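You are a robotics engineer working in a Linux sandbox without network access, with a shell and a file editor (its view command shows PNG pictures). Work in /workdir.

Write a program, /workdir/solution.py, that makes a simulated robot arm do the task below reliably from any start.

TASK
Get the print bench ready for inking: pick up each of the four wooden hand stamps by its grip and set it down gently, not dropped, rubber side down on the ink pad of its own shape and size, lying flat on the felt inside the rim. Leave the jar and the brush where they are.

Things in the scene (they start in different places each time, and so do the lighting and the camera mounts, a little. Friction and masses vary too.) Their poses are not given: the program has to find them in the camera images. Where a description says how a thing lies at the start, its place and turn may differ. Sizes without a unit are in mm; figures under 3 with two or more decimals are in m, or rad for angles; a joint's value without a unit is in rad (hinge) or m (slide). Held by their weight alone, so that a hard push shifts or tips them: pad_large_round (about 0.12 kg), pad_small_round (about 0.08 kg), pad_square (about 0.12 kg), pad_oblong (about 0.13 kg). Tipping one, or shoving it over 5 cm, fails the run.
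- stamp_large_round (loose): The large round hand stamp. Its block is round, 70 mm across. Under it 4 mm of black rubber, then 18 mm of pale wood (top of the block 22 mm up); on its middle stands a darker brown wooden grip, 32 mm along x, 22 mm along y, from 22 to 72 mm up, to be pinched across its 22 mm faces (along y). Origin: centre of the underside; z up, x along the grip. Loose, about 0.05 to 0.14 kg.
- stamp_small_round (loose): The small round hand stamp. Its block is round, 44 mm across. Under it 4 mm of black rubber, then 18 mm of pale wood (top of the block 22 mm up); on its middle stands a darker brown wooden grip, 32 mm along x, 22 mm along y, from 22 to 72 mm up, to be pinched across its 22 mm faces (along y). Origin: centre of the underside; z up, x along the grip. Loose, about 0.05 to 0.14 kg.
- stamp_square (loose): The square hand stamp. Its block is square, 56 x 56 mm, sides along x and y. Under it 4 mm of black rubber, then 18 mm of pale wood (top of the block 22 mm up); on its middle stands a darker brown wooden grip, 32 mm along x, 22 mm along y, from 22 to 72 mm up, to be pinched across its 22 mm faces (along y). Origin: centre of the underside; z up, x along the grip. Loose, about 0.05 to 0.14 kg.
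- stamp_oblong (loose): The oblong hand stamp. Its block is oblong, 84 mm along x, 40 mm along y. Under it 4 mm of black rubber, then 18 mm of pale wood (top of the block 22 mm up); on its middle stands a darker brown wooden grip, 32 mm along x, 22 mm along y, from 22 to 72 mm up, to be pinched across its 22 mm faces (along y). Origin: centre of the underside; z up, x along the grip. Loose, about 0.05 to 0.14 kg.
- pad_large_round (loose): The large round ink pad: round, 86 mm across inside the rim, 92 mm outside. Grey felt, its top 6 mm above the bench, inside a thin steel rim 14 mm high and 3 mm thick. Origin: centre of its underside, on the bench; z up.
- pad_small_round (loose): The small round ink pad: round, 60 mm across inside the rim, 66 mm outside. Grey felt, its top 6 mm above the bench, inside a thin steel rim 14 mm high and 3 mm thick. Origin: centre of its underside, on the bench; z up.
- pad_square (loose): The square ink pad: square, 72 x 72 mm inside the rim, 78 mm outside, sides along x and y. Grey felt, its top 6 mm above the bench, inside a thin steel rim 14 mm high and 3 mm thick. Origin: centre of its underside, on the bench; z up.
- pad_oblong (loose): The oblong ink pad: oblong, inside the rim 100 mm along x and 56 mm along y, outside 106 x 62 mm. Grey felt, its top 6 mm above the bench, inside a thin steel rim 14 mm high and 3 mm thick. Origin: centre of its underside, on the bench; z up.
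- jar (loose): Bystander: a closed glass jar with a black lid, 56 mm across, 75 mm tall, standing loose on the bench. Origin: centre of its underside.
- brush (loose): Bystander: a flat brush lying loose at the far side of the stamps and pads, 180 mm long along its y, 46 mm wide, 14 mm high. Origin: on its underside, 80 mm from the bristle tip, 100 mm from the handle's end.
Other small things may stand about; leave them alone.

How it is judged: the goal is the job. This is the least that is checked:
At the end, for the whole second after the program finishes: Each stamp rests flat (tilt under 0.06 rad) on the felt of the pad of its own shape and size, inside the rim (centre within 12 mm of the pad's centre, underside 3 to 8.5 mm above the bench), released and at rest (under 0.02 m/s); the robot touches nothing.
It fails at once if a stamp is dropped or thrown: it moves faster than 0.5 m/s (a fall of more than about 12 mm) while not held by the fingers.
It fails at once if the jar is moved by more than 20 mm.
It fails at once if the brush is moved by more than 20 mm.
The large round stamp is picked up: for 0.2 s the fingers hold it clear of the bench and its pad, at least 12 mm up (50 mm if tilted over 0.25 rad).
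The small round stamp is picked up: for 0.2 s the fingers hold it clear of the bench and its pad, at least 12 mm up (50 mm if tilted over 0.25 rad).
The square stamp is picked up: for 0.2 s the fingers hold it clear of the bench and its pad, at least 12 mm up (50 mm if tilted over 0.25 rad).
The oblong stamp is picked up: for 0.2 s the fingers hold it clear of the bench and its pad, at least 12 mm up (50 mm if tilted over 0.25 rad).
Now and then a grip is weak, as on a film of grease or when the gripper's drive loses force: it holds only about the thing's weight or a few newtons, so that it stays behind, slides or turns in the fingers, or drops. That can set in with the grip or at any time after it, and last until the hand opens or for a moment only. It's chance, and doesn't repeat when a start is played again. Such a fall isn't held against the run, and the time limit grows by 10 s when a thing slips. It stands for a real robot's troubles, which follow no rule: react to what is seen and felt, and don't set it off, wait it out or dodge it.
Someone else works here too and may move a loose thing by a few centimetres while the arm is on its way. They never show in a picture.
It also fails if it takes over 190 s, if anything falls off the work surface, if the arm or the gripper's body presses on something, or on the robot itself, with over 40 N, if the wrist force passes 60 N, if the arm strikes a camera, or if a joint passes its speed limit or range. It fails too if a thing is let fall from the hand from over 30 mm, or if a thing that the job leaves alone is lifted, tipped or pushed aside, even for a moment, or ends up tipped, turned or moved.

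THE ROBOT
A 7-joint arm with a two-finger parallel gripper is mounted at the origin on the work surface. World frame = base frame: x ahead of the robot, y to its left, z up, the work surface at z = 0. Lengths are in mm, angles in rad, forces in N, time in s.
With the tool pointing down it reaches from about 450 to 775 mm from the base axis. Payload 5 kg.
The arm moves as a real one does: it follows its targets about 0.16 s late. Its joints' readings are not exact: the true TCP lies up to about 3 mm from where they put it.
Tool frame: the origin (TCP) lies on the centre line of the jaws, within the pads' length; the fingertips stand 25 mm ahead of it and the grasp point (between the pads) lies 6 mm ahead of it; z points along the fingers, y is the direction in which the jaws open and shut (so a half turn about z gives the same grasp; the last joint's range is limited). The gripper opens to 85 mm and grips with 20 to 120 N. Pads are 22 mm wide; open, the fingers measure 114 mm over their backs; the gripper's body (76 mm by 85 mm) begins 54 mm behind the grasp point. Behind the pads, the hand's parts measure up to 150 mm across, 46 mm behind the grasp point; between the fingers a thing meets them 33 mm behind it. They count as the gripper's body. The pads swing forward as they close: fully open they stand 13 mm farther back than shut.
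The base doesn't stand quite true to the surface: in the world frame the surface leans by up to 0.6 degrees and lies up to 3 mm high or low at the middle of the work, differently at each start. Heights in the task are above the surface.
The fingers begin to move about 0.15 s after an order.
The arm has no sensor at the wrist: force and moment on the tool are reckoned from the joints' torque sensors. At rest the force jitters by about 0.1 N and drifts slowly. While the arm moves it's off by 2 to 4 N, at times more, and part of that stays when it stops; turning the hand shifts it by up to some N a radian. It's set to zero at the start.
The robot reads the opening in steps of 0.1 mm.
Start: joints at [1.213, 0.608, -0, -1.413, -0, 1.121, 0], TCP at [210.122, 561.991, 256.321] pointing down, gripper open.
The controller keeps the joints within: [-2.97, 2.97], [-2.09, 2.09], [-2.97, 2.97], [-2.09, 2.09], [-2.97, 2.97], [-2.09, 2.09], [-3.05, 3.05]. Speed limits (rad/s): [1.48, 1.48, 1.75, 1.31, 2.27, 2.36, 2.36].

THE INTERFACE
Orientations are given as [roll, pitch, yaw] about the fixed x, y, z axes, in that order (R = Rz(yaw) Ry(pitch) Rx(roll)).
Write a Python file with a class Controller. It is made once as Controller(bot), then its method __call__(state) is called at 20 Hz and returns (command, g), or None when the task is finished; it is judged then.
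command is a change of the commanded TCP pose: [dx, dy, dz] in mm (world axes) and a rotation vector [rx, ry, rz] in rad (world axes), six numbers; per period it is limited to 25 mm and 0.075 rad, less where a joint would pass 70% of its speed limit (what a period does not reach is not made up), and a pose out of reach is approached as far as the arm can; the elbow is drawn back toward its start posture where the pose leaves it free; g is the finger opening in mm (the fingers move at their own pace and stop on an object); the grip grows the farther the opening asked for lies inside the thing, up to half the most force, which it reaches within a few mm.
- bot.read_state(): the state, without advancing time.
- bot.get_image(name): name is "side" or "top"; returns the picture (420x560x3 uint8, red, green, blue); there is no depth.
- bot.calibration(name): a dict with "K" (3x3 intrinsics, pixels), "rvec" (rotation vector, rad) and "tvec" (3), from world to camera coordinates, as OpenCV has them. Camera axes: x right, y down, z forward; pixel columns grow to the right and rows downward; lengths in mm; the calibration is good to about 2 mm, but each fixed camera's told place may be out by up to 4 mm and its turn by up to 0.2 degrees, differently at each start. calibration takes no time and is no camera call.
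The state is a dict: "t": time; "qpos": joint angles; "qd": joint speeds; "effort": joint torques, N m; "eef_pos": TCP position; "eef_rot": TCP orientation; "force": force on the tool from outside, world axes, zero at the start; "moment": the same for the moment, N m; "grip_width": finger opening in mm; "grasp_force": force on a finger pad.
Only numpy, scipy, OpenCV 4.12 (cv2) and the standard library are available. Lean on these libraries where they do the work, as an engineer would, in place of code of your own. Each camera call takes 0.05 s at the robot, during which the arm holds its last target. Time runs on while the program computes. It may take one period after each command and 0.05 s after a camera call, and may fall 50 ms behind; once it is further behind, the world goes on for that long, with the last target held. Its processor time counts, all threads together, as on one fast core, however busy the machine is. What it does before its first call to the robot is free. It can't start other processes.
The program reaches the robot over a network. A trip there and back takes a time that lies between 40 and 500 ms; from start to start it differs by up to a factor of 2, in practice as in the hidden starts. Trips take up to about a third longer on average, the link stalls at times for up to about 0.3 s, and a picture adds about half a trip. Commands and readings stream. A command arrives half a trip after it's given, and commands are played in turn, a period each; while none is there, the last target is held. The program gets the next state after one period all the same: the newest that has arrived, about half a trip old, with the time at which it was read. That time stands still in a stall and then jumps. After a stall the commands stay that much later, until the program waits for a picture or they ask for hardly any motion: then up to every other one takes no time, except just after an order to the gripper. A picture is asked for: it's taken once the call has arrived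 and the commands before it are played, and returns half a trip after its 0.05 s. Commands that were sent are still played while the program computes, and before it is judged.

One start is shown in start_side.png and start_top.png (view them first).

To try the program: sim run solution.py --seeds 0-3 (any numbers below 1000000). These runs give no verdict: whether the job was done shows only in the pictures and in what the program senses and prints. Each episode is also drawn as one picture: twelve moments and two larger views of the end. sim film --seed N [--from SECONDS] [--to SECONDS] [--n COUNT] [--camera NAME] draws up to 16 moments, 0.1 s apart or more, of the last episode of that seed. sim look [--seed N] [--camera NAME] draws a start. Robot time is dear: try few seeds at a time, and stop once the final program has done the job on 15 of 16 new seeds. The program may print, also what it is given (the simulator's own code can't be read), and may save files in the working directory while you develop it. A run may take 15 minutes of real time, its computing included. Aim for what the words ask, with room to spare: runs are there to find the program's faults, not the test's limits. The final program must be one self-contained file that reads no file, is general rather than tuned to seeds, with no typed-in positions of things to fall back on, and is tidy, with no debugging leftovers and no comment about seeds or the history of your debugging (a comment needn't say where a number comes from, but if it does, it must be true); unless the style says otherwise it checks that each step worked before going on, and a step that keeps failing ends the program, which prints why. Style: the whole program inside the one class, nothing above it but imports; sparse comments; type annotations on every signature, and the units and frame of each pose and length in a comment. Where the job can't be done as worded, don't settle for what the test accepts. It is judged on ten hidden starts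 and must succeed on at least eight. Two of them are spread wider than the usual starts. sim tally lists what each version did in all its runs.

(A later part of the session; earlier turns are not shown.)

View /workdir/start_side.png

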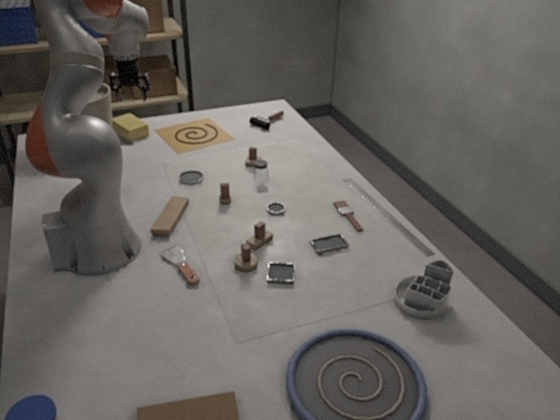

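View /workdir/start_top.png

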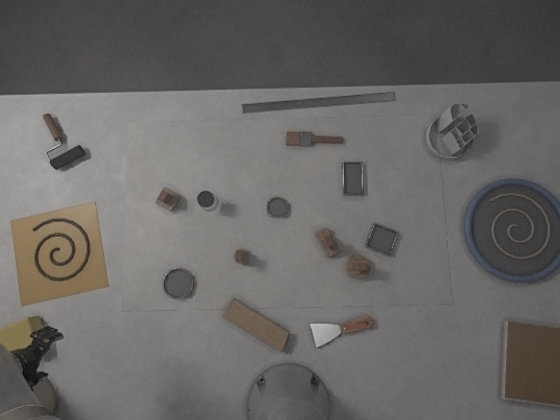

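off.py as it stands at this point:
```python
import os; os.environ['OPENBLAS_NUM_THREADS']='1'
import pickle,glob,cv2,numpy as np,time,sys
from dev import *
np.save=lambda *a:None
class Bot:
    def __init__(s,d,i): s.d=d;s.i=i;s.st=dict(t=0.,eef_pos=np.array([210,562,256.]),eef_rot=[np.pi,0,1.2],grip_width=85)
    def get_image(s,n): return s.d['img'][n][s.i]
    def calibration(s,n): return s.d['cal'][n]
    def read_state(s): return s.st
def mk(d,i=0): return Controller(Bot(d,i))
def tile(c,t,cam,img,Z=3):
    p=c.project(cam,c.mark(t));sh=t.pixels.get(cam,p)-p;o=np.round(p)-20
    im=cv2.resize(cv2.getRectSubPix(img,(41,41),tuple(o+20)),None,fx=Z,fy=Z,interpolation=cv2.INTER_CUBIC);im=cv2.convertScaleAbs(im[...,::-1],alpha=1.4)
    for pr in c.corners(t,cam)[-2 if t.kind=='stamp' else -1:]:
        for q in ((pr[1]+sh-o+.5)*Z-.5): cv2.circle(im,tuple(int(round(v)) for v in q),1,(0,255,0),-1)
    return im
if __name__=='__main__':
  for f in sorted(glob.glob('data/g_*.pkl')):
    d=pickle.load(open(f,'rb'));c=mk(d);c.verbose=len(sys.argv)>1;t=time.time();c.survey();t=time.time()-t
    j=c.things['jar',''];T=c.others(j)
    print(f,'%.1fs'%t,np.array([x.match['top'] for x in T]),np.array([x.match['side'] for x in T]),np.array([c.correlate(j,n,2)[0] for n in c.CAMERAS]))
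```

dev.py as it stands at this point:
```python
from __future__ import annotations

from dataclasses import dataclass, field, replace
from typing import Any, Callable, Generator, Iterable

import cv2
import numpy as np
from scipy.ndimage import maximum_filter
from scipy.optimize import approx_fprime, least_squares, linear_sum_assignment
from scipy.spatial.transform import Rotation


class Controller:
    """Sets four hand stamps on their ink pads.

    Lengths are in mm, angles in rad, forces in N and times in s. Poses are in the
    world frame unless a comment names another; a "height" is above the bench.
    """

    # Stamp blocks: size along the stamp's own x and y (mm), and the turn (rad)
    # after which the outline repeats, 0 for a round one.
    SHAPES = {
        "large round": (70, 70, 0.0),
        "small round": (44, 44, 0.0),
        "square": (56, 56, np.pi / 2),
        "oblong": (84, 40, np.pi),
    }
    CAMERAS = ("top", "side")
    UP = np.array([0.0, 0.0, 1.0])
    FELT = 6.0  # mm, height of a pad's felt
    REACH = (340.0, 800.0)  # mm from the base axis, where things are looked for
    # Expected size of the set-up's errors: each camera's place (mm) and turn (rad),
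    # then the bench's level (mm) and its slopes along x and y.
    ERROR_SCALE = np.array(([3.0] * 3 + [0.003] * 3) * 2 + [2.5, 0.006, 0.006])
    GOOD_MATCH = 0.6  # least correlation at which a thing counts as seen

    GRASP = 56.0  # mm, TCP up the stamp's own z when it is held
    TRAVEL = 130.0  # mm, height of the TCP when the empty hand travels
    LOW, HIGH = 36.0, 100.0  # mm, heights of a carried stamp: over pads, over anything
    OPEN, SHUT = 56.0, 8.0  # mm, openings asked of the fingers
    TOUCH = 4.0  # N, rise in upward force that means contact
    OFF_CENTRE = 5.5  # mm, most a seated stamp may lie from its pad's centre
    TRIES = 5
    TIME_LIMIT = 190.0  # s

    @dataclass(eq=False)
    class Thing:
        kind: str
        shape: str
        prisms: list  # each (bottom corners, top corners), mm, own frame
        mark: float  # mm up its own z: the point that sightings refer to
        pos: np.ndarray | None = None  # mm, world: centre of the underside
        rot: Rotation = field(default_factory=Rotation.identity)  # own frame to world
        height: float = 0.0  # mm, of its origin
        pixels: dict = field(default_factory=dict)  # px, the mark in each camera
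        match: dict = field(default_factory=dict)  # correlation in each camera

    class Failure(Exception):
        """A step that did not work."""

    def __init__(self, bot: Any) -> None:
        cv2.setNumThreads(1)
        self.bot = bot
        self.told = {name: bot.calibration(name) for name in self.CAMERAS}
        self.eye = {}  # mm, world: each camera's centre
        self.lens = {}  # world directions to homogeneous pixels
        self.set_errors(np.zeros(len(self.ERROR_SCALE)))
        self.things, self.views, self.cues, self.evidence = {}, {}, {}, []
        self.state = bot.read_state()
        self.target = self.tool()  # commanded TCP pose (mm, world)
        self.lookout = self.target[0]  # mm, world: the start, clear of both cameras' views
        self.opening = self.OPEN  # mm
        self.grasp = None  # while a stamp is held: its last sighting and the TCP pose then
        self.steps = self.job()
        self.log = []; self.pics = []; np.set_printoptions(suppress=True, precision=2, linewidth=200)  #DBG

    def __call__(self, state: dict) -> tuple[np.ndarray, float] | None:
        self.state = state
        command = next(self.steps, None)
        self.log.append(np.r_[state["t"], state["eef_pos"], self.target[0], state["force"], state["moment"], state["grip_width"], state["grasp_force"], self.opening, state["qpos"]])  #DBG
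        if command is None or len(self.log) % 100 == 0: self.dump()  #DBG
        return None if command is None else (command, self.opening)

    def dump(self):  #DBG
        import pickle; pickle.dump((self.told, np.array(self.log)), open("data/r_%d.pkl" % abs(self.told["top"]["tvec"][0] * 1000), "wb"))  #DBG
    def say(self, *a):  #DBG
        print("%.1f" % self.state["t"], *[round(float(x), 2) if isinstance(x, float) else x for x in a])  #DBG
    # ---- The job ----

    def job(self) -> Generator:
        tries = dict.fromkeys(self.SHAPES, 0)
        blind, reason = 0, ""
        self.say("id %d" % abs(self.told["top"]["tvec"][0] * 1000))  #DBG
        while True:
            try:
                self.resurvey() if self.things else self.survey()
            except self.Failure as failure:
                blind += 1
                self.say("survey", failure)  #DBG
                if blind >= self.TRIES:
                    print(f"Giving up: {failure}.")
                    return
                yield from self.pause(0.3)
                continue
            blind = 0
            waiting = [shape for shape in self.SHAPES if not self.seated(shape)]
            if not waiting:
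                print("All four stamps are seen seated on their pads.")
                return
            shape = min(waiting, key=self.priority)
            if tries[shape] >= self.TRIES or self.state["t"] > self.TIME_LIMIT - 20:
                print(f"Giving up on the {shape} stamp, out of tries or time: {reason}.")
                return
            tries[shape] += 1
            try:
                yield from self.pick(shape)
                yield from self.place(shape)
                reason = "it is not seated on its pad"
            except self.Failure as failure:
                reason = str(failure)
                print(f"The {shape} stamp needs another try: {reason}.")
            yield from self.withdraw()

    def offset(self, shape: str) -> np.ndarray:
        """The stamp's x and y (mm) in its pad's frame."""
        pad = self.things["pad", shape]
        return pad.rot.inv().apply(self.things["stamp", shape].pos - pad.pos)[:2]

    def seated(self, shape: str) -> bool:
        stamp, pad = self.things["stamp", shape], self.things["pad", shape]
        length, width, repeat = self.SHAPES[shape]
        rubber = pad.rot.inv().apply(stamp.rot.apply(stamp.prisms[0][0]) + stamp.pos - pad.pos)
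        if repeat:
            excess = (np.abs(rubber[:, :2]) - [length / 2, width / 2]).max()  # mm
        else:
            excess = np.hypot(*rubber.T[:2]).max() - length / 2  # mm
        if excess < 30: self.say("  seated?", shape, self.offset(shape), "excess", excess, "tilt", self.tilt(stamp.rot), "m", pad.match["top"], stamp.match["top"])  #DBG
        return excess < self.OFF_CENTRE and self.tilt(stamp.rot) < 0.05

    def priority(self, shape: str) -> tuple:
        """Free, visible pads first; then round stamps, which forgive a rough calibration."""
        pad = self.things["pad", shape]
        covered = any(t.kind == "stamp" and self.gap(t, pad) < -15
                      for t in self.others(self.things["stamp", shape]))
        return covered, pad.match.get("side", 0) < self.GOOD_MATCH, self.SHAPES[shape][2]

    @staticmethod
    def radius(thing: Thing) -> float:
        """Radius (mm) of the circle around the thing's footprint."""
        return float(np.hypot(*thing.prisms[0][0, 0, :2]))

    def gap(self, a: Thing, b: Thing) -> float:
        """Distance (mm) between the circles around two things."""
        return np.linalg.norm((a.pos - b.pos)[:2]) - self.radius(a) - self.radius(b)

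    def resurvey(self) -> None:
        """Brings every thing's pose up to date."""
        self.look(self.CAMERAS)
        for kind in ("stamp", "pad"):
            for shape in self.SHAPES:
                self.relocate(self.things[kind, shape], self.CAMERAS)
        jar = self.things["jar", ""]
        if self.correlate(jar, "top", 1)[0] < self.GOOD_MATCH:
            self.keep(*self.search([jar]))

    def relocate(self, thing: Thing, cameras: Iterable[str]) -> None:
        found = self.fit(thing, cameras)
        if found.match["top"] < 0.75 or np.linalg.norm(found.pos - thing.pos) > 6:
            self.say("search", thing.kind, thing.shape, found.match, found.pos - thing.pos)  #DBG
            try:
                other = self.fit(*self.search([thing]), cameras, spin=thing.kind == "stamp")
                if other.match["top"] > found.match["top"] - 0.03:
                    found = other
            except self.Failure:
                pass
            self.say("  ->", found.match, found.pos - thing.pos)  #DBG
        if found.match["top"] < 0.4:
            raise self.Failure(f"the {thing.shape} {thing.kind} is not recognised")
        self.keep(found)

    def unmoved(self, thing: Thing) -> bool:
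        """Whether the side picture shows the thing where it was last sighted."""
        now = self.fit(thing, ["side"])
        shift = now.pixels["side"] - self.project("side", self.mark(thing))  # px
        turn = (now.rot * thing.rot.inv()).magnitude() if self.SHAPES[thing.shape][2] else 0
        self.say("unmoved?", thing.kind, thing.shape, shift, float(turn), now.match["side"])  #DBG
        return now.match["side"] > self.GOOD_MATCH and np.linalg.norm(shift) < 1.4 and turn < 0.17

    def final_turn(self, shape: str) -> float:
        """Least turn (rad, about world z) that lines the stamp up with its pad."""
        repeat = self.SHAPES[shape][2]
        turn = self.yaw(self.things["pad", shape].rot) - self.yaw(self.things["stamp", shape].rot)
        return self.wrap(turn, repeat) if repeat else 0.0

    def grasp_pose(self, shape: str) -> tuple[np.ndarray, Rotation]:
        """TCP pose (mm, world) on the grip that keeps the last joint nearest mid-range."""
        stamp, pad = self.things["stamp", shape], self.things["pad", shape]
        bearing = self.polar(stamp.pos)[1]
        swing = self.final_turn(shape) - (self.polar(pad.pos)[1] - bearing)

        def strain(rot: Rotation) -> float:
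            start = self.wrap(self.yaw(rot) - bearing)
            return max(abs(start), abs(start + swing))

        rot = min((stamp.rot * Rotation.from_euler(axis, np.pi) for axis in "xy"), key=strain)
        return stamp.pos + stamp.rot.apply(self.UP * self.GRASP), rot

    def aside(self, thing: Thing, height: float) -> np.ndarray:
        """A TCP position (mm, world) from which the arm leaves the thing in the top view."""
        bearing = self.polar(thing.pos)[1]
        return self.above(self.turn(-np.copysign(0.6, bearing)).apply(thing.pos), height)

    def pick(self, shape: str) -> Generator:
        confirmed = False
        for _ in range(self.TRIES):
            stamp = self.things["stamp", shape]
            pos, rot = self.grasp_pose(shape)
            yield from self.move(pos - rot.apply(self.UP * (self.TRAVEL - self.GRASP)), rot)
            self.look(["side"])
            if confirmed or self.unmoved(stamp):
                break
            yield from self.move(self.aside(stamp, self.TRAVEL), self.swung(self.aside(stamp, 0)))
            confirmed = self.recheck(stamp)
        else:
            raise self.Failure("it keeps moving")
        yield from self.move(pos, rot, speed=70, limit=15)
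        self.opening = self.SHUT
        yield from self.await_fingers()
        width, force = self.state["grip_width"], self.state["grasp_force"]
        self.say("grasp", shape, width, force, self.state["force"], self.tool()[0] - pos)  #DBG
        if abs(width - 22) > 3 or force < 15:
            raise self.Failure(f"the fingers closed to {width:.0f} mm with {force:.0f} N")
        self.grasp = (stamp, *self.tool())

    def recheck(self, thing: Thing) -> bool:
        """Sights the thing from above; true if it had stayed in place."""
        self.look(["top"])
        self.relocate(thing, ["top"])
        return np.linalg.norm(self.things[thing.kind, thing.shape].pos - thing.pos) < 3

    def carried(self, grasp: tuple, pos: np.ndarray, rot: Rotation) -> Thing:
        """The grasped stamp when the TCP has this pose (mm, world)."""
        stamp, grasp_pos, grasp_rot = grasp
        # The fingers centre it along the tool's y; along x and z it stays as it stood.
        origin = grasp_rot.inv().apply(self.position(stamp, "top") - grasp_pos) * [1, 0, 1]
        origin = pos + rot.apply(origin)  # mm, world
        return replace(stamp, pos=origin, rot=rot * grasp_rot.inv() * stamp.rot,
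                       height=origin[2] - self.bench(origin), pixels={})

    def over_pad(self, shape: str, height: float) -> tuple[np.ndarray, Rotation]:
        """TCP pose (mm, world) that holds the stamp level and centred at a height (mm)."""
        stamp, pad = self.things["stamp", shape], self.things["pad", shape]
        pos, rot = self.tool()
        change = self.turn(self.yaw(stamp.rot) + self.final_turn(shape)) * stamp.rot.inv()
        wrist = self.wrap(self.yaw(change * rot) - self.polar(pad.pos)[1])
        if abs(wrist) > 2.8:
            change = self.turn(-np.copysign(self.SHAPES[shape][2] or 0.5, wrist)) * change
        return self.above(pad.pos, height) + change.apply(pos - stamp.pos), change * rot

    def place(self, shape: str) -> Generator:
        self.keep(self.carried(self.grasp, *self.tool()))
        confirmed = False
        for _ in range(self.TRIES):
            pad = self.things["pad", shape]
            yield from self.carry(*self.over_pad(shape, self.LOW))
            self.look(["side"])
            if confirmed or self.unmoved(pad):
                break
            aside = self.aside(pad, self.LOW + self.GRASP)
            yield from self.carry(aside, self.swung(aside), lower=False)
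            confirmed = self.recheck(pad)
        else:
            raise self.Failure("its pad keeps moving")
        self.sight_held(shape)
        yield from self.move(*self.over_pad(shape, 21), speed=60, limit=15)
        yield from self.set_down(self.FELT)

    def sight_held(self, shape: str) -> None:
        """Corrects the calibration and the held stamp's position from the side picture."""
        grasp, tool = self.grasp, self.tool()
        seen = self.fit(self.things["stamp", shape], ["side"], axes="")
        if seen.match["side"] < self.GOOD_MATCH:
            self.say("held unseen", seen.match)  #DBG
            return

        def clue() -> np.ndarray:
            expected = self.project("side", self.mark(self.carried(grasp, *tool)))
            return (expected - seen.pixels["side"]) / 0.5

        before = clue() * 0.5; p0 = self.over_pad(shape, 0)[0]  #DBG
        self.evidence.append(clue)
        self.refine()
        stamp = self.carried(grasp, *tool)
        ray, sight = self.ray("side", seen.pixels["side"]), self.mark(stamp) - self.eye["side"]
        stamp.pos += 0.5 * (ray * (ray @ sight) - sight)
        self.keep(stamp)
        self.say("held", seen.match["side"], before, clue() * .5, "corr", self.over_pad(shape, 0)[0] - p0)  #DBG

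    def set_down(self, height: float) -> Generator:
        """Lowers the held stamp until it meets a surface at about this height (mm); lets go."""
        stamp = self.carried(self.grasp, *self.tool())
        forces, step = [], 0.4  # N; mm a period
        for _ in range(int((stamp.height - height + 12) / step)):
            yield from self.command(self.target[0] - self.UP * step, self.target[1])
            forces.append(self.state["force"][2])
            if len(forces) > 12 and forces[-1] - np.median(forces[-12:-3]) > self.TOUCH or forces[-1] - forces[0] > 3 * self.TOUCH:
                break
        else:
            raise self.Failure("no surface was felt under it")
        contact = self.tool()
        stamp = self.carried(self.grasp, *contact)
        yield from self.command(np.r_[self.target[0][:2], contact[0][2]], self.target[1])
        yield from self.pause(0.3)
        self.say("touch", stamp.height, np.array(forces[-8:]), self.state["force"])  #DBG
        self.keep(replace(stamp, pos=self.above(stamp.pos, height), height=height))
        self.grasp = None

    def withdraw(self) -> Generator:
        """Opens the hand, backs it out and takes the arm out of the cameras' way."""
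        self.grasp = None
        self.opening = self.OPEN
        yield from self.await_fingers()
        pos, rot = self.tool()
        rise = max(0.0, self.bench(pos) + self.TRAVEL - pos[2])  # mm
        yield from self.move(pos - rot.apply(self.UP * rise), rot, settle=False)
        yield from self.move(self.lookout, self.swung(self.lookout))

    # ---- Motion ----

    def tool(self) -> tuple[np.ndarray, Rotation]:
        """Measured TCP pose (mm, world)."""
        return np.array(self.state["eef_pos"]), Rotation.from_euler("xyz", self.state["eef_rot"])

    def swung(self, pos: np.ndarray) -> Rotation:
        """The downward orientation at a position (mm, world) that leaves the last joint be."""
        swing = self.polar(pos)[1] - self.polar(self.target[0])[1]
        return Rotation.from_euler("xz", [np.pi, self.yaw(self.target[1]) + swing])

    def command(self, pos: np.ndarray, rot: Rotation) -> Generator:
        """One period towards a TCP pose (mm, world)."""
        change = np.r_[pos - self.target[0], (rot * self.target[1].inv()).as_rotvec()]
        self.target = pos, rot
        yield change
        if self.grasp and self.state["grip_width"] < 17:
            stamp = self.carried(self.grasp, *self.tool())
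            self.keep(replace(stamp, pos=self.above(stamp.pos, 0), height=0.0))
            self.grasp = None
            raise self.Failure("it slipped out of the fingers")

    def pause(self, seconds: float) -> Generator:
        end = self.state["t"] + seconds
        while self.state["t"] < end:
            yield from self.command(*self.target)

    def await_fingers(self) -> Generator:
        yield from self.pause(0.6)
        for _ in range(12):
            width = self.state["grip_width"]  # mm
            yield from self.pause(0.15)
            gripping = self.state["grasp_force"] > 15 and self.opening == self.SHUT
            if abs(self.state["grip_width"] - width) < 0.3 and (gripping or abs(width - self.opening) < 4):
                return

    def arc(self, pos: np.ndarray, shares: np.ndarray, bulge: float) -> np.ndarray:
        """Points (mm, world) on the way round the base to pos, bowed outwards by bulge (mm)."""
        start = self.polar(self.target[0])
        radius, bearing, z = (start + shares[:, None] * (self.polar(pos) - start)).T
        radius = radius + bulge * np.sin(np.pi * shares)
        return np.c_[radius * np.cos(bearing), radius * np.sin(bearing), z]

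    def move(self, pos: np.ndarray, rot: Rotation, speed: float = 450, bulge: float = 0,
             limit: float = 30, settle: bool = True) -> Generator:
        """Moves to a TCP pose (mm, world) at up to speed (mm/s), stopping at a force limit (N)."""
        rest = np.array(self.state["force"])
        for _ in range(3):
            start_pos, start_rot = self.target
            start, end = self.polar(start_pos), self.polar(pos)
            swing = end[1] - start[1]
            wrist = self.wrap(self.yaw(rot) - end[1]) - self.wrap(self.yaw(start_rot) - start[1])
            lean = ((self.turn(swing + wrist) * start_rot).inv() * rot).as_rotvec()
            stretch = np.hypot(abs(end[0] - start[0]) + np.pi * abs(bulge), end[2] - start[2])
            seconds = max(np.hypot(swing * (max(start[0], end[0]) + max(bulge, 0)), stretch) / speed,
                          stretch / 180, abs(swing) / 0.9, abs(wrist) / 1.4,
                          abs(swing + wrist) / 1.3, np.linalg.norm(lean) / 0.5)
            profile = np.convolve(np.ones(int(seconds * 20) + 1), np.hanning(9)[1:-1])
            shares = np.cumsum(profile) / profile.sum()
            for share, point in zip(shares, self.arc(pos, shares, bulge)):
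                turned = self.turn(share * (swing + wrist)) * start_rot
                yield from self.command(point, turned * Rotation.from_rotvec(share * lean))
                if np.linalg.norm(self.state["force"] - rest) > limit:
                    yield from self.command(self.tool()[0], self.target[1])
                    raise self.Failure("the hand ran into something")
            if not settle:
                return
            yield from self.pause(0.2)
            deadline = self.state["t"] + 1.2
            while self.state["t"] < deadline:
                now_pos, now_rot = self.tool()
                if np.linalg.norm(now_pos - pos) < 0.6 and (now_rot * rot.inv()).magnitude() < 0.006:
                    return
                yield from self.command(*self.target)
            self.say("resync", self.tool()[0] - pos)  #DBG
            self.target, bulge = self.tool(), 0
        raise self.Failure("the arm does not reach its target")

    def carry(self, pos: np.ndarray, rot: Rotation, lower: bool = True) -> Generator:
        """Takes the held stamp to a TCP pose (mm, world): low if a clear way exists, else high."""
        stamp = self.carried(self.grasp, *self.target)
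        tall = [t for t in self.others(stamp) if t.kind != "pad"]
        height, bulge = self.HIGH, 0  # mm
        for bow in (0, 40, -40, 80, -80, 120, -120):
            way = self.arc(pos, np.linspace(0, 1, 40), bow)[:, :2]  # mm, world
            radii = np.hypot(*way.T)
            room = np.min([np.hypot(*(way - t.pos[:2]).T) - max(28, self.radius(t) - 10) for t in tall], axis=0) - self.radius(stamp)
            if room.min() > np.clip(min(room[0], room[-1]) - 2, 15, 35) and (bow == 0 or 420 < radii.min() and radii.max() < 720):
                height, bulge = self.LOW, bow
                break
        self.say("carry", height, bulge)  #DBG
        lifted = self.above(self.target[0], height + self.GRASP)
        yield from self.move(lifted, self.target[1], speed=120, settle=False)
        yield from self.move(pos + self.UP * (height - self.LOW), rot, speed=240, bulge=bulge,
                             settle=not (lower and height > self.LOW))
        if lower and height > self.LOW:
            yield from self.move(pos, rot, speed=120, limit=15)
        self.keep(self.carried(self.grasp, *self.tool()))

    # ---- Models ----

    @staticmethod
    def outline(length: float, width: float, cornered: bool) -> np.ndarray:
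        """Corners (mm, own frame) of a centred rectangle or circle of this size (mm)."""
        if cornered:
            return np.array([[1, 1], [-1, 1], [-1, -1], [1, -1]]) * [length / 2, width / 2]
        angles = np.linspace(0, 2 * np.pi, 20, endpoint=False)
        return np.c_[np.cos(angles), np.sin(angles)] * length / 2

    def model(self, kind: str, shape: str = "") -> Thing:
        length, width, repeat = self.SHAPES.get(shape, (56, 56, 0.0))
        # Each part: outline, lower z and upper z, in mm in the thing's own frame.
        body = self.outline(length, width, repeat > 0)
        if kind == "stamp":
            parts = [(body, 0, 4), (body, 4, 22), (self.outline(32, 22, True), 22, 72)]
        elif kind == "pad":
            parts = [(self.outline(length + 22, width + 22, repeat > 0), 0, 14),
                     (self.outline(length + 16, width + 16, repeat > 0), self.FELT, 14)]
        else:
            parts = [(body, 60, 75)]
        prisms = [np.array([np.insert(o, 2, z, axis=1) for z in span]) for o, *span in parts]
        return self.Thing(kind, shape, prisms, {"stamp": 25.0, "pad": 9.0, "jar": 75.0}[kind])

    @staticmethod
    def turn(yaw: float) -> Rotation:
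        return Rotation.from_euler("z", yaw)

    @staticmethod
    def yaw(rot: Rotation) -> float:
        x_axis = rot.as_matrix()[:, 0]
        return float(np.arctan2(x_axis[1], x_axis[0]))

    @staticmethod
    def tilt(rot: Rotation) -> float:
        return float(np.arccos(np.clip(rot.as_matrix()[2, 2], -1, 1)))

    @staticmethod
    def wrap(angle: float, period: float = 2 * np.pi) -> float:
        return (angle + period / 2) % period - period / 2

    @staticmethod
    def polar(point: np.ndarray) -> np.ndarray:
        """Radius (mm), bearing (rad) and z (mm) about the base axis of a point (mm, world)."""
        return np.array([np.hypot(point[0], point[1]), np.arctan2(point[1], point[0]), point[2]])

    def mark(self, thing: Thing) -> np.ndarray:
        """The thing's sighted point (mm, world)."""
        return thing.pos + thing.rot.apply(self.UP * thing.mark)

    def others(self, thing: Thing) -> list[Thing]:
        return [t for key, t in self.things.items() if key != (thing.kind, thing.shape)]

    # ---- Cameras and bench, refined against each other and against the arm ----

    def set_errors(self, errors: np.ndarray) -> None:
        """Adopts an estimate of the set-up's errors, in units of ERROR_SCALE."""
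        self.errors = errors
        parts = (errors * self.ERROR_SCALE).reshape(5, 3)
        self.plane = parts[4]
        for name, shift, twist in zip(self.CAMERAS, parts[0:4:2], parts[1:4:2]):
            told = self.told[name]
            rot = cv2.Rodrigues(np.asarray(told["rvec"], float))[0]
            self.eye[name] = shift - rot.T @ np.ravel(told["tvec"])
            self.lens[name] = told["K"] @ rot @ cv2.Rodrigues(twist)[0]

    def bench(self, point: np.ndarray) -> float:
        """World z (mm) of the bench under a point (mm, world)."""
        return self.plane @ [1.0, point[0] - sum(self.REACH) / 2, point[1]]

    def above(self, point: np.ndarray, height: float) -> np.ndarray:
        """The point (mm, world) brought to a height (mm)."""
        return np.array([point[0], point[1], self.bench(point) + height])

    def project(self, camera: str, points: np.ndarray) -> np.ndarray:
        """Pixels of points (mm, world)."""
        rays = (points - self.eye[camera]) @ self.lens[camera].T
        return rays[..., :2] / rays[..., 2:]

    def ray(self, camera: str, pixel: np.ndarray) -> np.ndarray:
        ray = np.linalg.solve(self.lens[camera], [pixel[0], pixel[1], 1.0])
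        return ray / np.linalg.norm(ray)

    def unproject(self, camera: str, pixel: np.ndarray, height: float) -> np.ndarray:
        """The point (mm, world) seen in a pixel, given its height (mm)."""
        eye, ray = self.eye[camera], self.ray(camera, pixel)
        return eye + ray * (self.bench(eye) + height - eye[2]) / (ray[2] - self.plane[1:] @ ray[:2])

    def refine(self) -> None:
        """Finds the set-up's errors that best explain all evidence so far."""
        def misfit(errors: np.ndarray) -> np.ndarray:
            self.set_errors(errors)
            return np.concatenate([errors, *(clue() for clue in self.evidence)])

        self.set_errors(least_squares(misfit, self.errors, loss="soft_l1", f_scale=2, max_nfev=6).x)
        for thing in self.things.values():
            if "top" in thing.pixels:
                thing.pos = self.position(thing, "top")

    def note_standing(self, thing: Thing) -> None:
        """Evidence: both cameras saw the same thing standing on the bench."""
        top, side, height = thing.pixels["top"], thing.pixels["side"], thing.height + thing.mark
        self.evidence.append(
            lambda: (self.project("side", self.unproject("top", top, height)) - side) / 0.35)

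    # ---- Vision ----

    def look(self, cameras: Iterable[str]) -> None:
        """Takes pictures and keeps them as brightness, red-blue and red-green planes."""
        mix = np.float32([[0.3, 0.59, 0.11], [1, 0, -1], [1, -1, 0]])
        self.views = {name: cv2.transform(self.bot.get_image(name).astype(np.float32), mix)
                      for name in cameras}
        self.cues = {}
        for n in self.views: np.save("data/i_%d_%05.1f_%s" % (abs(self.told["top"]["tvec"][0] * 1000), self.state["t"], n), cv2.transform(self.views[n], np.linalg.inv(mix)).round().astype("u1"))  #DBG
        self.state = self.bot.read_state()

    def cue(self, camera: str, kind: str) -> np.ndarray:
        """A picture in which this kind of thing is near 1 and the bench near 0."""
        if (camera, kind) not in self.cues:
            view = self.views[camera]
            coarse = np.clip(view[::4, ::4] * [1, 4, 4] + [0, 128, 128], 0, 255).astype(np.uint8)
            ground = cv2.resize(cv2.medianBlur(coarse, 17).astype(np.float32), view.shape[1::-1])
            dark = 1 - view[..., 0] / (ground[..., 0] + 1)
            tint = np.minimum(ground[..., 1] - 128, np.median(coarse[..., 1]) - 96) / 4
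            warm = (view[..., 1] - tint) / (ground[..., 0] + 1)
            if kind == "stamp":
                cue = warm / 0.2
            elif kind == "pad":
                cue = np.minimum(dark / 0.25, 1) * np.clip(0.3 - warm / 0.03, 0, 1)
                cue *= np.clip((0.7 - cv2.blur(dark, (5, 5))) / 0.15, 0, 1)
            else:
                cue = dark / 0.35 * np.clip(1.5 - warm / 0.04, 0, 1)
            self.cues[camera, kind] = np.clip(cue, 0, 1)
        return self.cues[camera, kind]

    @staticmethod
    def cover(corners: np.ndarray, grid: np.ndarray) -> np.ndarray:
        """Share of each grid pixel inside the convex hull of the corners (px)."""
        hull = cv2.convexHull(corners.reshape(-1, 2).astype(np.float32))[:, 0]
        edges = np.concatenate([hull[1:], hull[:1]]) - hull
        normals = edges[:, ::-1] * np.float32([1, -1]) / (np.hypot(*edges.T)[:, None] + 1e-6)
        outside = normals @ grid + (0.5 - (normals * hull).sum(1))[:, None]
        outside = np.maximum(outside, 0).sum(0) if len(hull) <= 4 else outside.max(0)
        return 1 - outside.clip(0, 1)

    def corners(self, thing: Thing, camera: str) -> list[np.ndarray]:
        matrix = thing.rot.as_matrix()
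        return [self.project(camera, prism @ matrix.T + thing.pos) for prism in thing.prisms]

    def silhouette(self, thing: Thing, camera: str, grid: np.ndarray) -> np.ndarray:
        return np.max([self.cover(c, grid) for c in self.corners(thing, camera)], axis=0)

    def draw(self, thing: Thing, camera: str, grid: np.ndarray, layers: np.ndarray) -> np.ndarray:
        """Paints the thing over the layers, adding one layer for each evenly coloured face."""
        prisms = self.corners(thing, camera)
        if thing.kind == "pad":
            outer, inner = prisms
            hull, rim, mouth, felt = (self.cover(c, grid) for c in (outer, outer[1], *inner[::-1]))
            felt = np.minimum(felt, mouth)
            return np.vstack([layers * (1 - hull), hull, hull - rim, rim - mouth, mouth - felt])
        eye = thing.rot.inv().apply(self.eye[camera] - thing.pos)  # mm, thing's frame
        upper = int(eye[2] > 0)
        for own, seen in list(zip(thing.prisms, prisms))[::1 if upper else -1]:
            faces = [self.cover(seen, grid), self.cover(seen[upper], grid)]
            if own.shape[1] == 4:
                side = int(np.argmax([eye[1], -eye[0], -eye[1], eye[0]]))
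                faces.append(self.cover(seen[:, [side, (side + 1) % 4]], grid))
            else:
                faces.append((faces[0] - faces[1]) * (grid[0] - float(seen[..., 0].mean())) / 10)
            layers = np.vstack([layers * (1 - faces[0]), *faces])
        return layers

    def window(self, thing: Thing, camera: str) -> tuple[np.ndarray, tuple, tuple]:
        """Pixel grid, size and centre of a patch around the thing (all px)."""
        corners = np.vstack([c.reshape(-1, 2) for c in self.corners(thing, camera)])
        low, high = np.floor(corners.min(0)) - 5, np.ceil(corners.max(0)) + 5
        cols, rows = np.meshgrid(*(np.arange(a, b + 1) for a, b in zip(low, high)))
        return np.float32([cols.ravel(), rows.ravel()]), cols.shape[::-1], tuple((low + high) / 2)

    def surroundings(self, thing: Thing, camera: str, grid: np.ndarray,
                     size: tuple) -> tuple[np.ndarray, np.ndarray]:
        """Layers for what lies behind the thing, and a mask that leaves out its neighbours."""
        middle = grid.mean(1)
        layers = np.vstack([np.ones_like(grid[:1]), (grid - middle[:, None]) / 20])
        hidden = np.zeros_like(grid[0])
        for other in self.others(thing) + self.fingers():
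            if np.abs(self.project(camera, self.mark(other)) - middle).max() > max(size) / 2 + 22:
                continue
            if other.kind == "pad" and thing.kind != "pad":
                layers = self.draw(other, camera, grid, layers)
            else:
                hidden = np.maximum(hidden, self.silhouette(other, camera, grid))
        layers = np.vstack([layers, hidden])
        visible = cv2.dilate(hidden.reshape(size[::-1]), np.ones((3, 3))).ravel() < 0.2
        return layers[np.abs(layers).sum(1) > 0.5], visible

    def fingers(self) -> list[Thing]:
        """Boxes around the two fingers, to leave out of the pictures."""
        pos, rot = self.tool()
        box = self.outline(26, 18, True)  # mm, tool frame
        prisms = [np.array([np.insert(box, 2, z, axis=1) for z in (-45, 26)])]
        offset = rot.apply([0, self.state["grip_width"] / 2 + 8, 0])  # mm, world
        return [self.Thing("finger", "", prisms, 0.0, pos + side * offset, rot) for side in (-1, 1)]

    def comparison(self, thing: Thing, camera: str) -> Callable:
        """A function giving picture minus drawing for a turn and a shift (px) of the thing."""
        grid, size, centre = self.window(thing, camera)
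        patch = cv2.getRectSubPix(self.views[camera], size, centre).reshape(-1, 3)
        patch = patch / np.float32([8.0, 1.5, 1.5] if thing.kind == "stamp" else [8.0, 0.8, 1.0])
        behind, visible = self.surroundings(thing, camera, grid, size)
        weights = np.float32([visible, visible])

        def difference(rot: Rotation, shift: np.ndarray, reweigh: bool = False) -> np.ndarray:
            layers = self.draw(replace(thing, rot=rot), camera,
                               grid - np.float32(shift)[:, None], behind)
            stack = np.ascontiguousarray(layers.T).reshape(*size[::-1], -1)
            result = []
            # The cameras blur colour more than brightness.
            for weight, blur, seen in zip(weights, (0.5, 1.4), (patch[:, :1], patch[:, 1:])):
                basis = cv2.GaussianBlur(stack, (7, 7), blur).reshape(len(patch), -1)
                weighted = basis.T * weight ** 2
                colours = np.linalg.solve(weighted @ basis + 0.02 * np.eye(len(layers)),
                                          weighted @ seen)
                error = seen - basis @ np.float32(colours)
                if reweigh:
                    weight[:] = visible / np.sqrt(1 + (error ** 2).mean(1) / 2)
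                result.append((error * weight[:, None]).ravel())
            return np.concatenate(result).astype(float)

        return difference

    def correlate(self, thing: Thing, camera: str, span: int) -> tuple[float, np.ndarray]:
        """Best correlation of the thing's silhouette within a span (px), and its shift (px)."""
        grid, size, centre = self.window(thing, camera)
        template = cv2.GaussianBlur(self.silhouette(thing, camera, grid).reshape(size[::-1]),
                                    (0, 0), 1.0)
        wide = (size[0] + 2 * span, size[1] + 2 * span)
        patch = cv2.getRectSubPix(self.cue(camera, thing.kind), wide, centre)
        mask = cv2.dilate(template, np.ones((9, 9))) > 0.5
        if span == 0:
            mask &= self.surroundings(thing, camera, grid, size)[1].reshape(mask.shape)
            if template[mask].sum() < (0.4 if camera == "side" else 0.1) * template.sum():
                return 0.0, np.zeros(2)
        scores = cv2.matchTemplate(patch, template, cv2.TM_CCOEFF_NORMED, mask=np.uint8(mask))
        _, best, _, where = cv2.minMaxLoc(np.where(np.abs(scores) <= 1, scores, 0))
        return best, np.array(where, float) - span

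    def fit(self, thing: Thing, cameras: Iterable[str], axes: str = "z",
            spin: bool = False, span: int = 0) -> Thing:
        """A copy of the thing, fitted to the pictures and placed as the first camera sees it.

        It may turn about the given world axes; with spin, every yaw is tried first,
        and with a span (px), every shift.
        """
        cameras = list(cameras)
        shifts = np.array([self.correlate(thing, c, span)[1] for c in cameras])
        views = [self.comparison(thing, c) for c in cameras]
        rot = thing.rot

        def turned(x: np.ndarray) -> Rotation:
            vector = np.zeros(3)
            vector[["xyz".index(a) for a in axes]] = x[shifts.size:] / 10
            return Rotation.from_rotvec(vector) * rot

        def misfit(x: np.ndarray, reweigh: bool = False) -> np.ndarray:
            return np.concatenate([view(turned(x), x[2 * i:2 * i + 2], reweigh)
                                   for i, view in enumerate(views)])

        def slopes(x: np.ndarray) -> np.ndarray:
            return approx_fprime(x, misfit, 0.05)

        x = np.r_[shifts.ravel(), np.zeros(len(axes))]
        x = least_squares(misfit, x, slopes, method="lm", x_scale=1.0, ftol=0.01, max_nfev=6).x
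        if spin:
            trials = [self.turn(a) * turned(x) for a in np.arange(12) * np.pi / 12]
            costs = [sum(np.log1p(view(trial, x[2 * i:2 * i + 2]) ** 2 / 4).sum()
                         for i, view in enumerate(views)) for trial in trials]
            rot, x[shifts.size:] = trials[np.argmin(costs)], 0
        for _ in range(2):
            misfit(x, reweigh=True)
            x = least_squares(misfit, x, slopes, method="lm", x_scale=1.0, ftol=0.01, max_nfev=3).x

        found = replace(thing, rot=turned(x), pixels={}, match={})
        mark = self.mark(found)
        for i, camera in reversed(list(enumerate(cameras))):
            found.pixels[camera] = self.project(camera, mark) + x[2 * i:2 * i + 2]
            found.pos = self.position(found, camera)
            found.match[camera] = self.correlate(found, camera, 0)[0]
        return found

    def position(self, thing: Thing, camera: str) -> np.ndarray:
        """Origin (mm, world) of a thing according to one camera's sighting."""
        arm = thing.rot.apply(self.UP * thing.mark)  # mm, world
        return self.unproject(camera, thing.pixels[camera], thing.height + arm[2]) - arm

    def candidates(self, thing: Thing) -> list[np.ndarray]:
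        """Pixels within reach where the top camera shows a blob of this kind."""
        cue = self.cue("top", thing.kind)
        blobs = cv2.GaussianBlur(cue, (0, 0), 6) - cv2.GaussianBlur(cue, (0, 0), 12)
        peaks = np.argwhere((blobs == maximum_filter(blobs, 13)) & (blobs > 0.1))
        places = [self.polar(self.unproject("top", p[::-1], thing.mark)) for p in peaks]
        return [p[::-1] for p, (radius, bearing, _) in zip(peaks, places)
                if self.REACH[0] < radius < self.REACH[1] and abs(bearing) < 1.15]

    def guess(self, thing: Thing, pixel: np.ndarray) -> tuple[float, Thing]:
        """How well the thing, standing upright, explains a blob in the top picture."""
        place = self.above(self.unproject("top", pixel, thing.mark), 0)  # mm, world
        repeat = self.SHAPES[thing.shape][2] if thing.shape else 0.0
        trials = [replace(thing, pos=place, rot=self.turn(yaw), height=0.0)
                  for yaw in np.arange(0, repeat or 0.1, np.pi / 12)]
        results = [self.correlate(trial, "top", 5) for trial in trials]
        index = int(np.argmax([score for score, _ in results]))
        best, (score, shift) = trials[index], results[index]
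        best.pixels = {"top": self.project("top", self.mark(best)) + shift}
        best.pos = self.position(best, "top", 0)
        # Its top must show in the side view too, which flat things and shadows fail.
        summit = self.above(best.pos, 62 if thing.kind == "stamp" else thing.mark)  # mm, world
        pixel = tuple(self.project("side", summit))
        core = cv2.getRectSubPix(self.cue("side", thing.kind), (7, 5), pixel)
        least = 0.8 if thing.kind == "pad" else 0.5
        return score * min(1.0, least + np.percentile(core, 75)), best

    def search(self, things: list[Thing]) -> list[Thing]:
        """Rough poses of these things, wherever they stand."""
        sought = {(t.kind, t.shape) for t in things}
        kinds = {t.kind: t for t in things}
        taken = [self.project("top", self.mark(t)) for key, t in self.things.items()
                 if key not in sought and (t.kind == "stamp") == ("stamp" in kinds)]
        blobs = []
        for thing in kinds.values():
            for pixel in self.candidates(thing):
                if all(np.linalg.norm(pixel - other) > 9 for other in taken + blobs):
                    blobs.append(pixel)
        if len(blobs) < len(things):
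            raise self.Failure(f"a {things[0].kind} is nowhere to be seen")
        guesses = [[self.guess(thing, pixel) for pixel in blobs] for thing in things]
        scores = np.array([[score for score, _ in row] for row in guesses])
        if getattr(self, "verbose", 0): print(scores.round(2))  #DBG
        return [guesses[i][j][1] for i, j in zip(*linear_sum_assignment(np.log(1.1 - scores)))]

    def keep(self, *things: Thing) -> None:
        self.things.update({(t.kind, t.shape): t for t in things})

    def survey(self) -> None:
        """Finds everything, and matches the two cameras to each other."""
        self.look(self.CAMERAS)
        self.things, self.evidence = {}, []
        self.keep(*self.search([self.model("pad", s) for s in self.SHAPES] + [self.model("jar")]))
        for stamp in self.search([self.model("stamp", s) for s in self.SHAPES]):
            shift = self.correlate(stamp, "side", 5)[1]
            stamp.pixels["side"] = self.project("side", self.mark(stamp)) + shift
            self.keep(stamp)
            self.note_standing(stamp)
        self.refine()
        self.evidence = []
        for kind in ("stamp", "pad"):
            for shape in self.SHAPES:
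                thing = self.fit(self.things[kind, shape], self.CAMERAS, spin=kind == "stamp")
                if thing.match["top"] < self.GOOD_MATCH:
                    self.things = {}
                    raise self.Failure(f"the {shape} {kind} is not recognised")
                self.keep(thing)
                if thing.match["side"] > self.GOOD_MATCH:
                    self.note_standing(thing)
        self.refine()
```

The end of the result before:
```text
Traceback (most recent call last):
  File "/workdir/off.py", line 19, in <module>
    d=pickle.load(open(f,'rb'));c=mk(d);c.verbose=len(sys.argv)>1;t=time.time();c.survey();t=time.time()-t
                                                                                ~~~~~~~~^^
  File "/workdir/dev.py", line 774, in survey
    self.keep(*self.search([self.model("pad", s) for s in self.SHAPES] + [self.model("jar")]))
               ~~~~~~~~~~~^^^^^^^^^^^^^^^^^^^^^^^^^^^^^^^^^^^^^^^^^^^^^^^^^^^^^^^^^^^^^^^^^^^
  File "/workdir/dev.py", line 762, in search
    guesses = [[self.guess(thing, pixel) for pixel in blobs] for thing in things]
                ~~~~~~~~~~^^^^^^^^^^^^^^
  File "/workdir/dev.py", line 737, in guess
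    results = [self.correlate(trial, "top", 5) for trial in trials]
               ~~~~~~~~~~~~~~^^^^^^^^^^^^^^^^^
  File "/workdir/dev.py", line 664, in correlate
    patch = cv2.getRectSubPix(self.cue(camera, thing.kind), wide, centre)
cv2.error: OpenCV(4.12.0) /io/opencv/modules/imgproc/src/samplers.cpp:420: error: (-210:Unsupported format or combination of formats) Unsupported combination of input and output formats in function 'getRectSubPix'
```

```bash
cd /workdir; sed -i 's/self.cues\[camera, kind\] = np.clip(cue, 0, 1)/&.astype(np.float32)/' dev.py; python3 off.py && sim run dev.py --seeds 0-1
```

```text
Traceback (most recent call last):
  File "/workdir/off.py", line 19, in <module>
    d=pickle.load(open(f,'rb'));c=mk(d);c.verbose=len(sys.argv)>1;t=time.time();c.survey();t=time.time()-t
                                                                                ~~~~~~~~^^
  File "/workdir/dev.py", line 774, in survey
    self.keep(*self.search([self.model("pad", s) for s in self.SHAPES] + [self.model("jar")]))
               ~~~~~~~~~~~^^^^^^^^^^^^^^^^^^^^^^^^^^^^^^^^^^^^^^^^^^^^^^^^^^^^^^^^^^^^^^^^^^^
  File "/workdir/dev.py", line 762, in search
    guesses = [[self.guess(thing, pixel) for pixel in blobs] for thing in things]
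                ~~~~~~~~~~^^^^^^^^^^^^^^
  File "/workdir/dev.py", line 741, in guess
    best.pos = self.position(best, "top", 0)
               ~~~~~~~~~~~~~^^^^^^^^^^^^^^^^
TypeError: Controller.position() takes 3 positional arguments but 4 were given
```

```bash
cd /workdir; sed -i 's/self.position(best, "top", 0)/self.position(best, "top")/' dev.py; python3 off.py && sim run dev.py --seeds 0-1
```

```text
data/g_10927.pkl 1.2s [0.92 0.92 0.91 0.89 0.93 0.97 0.98 0.98] [0.97 0.96 0.99 0.99 0.85 0.86 0.93 0.91] [0.75 0.87]
data/g_11310.pkl 1.1s [0.94 0.93 0.93 0.92 0.98 0.97 0.94 0.98] [0.97 0.96 0.92 0.91 0.92 0.93 0.92 0.91] [0.85 0.91]
data/g_15270.pkl 1.1s [0.92 0.91 0.9  0.84 0.94 0.94 0.96 0.93] [0.98 0.97 0.98 0.97 0.93 0.93 0.93 0.91] [0.84 0.89]
data/g_16202.pkl 1.1s [0.93 0.93 0.91 0.92 0.96 0.96 0.97 0.96] [0.98 0.98 0.98 0.98 0.95 0.53 0.93 0.95] [0.73 0.56]
data/g_1873.pkl 1.2s [0.97 0.96 0.93 0.96 0.96 0.86 0.91 0.95] [0.99 0.98 0.97 0.97 0.74 0.91 0.89 0.91] [0.8  0.91]
data/g_208.pkl 1.1s [0.96 0.97 0.96 0.93 0.96 0.95 0.96 0.99] [0.86 0.98 0.97 0.95 0.91 0.94 0.92 0.85] [0.81 0.9 ]
data/g_22133.pkl 1.1s [0.94 0.96 0.93 0.93 0.98 0.92 0.98 0.95] [0.63 0.86 0.96 0.89 0.93 0.93 0.89 0.89] [0.83 0.91]
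data/g_22962.pkl 1.1s [0.94 0.94 0.88 0.91 0.94 0.95 0.92 0.95] [0.97 0.97 0.96 0.97 0.4  0.93 0.84 0.84] [0.81 0.92]
data/g_23743.pkl 1.1s [0.97 0.97 0.96 0.97 0.97 0.91 0.98 0.94] [0.97 0.97 0.93 0.96 0.9  0.82 0.9  0.89] [0.79 0.87]
data/g_2736.pkl 1.2s [0.83 0.9  0.91 0.93 0.98 0.97 0.96 0.98] [0.98 0.94 0.93 0.97 0.91 0.95 0.93 0.89] [0.77 0.92]
data/g_3006.pkl 1.2s [0.96 0.96 0.94 0.96 0.99 0.97 0.97 0.98] [0.97 0.   0.99 0.98 0.93 0.95 0.9  0.96] [0.76 0.63]
data/g_3052.pkl 1.3s [0.92 0.94 0.89 0.89 0.98 0.9  0.97 0.94] [0.95 0.93 0.92 0.97 0.89 0.22 0.86 0.88] [0.79 0.92]
data/g_32043.pkl 1.1s [0.92 0.93 0.95 0.94 0.98 0.97 0.95 0.98] [0.97 0.98 0.97 0.93 0.88 0.91 0.9  0.93] [0.85 0.93]
data/g_34015.pkl 1.3s [0.91 0.91 0.9  0.89 0.97 0.96 0.99 0.97] [0.97 0.96 0.98 0.98 0.93 0.96 0.92 0.91] [0.76 0.69]
data/g_6199.pkl 1.2s [0.97 0.97 0.9  0.96 0.98 0.94 0.98 0.97] [0.98 0.97 0.9  0.98 0.9  0.93 0.89 0.91] [0.86 0.91]
data/g_6788.pkl 1.1s [0.94 0.95 0.96 0.93 0.97 0.94 0.99 0.98] [0.96 0.97 0.96 0.96 0.91 0.94 0.9  0.88] [0.77 0.92]
data/g_9143.pkl 1.1s [0.96 0.94 0.95 0.92 0.98 0.97 0.99 0.98] [0.98 0.94 0.96 0.97 0.91 0.91 0.93 0.93] [0.88 0.9 ]
seed 0: stopped at 20.02 s: the force at the wrist passed 60 N (20.02 s, 1.23 s of it while the program computed)
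  peaks (forces smoothed over 0.04 s; joint_speed as a share of its limit): {'wrist_N': 61.62, 'joint_speed': 0.55}
  printed:
    0.0 id 11310
    5.1 unmoved? stamp large round [0.34 0.21] 0.0 0.92
    7.6 grasp large round 22.18 55.19 [ 1.18 -4.06  4.34] [ 0.09 -0.03  0.2 ]
    7.6 carry 36.0 0
    10.4 unmoved? pad large round [ 0.05 -0.1 ] 0.0 0.54
    10.4 carry 100.0 0
    13.4 carry 100.0 0
    16.8 held 0.91 [-0.25  0.45] [-0.21  0.11] corr [-0.9  -1.29 -0.15]
seed 1: stopped at 16.10 s: the force at the wrist passed 60 N (16.1 s, 1.25 s of it while the program computed)
  peaks (forces smoothed over 0.04 s; joint_speed as a share of its limit): {'wrist_N': 60.81, 'joint_speed': 0.44}
  printed:
    0.0 id 9143
    5.5 unmoved? stamp large round [0.19 0.23] 0.0 0.93
    8.0 grasp large round 21.31 59.07 [-2.31  4.23  4.72] [ 0.14 -0.1   0.18]
    8.0 carry 100.0 0
    12.8 unmoved? pad large round [ 0.12 -0.12] 0.0 0.68
    12.8 held 0.91 [1.4  0.21] [0.24 0.15] corr [ 3.66 -1.31 -0.13]
seed 0 drawn, picture: /workdir/pics/film_19_0.png
seed 1 drawn, picture: /workdir/pics/film_19_1.png
2 run
```

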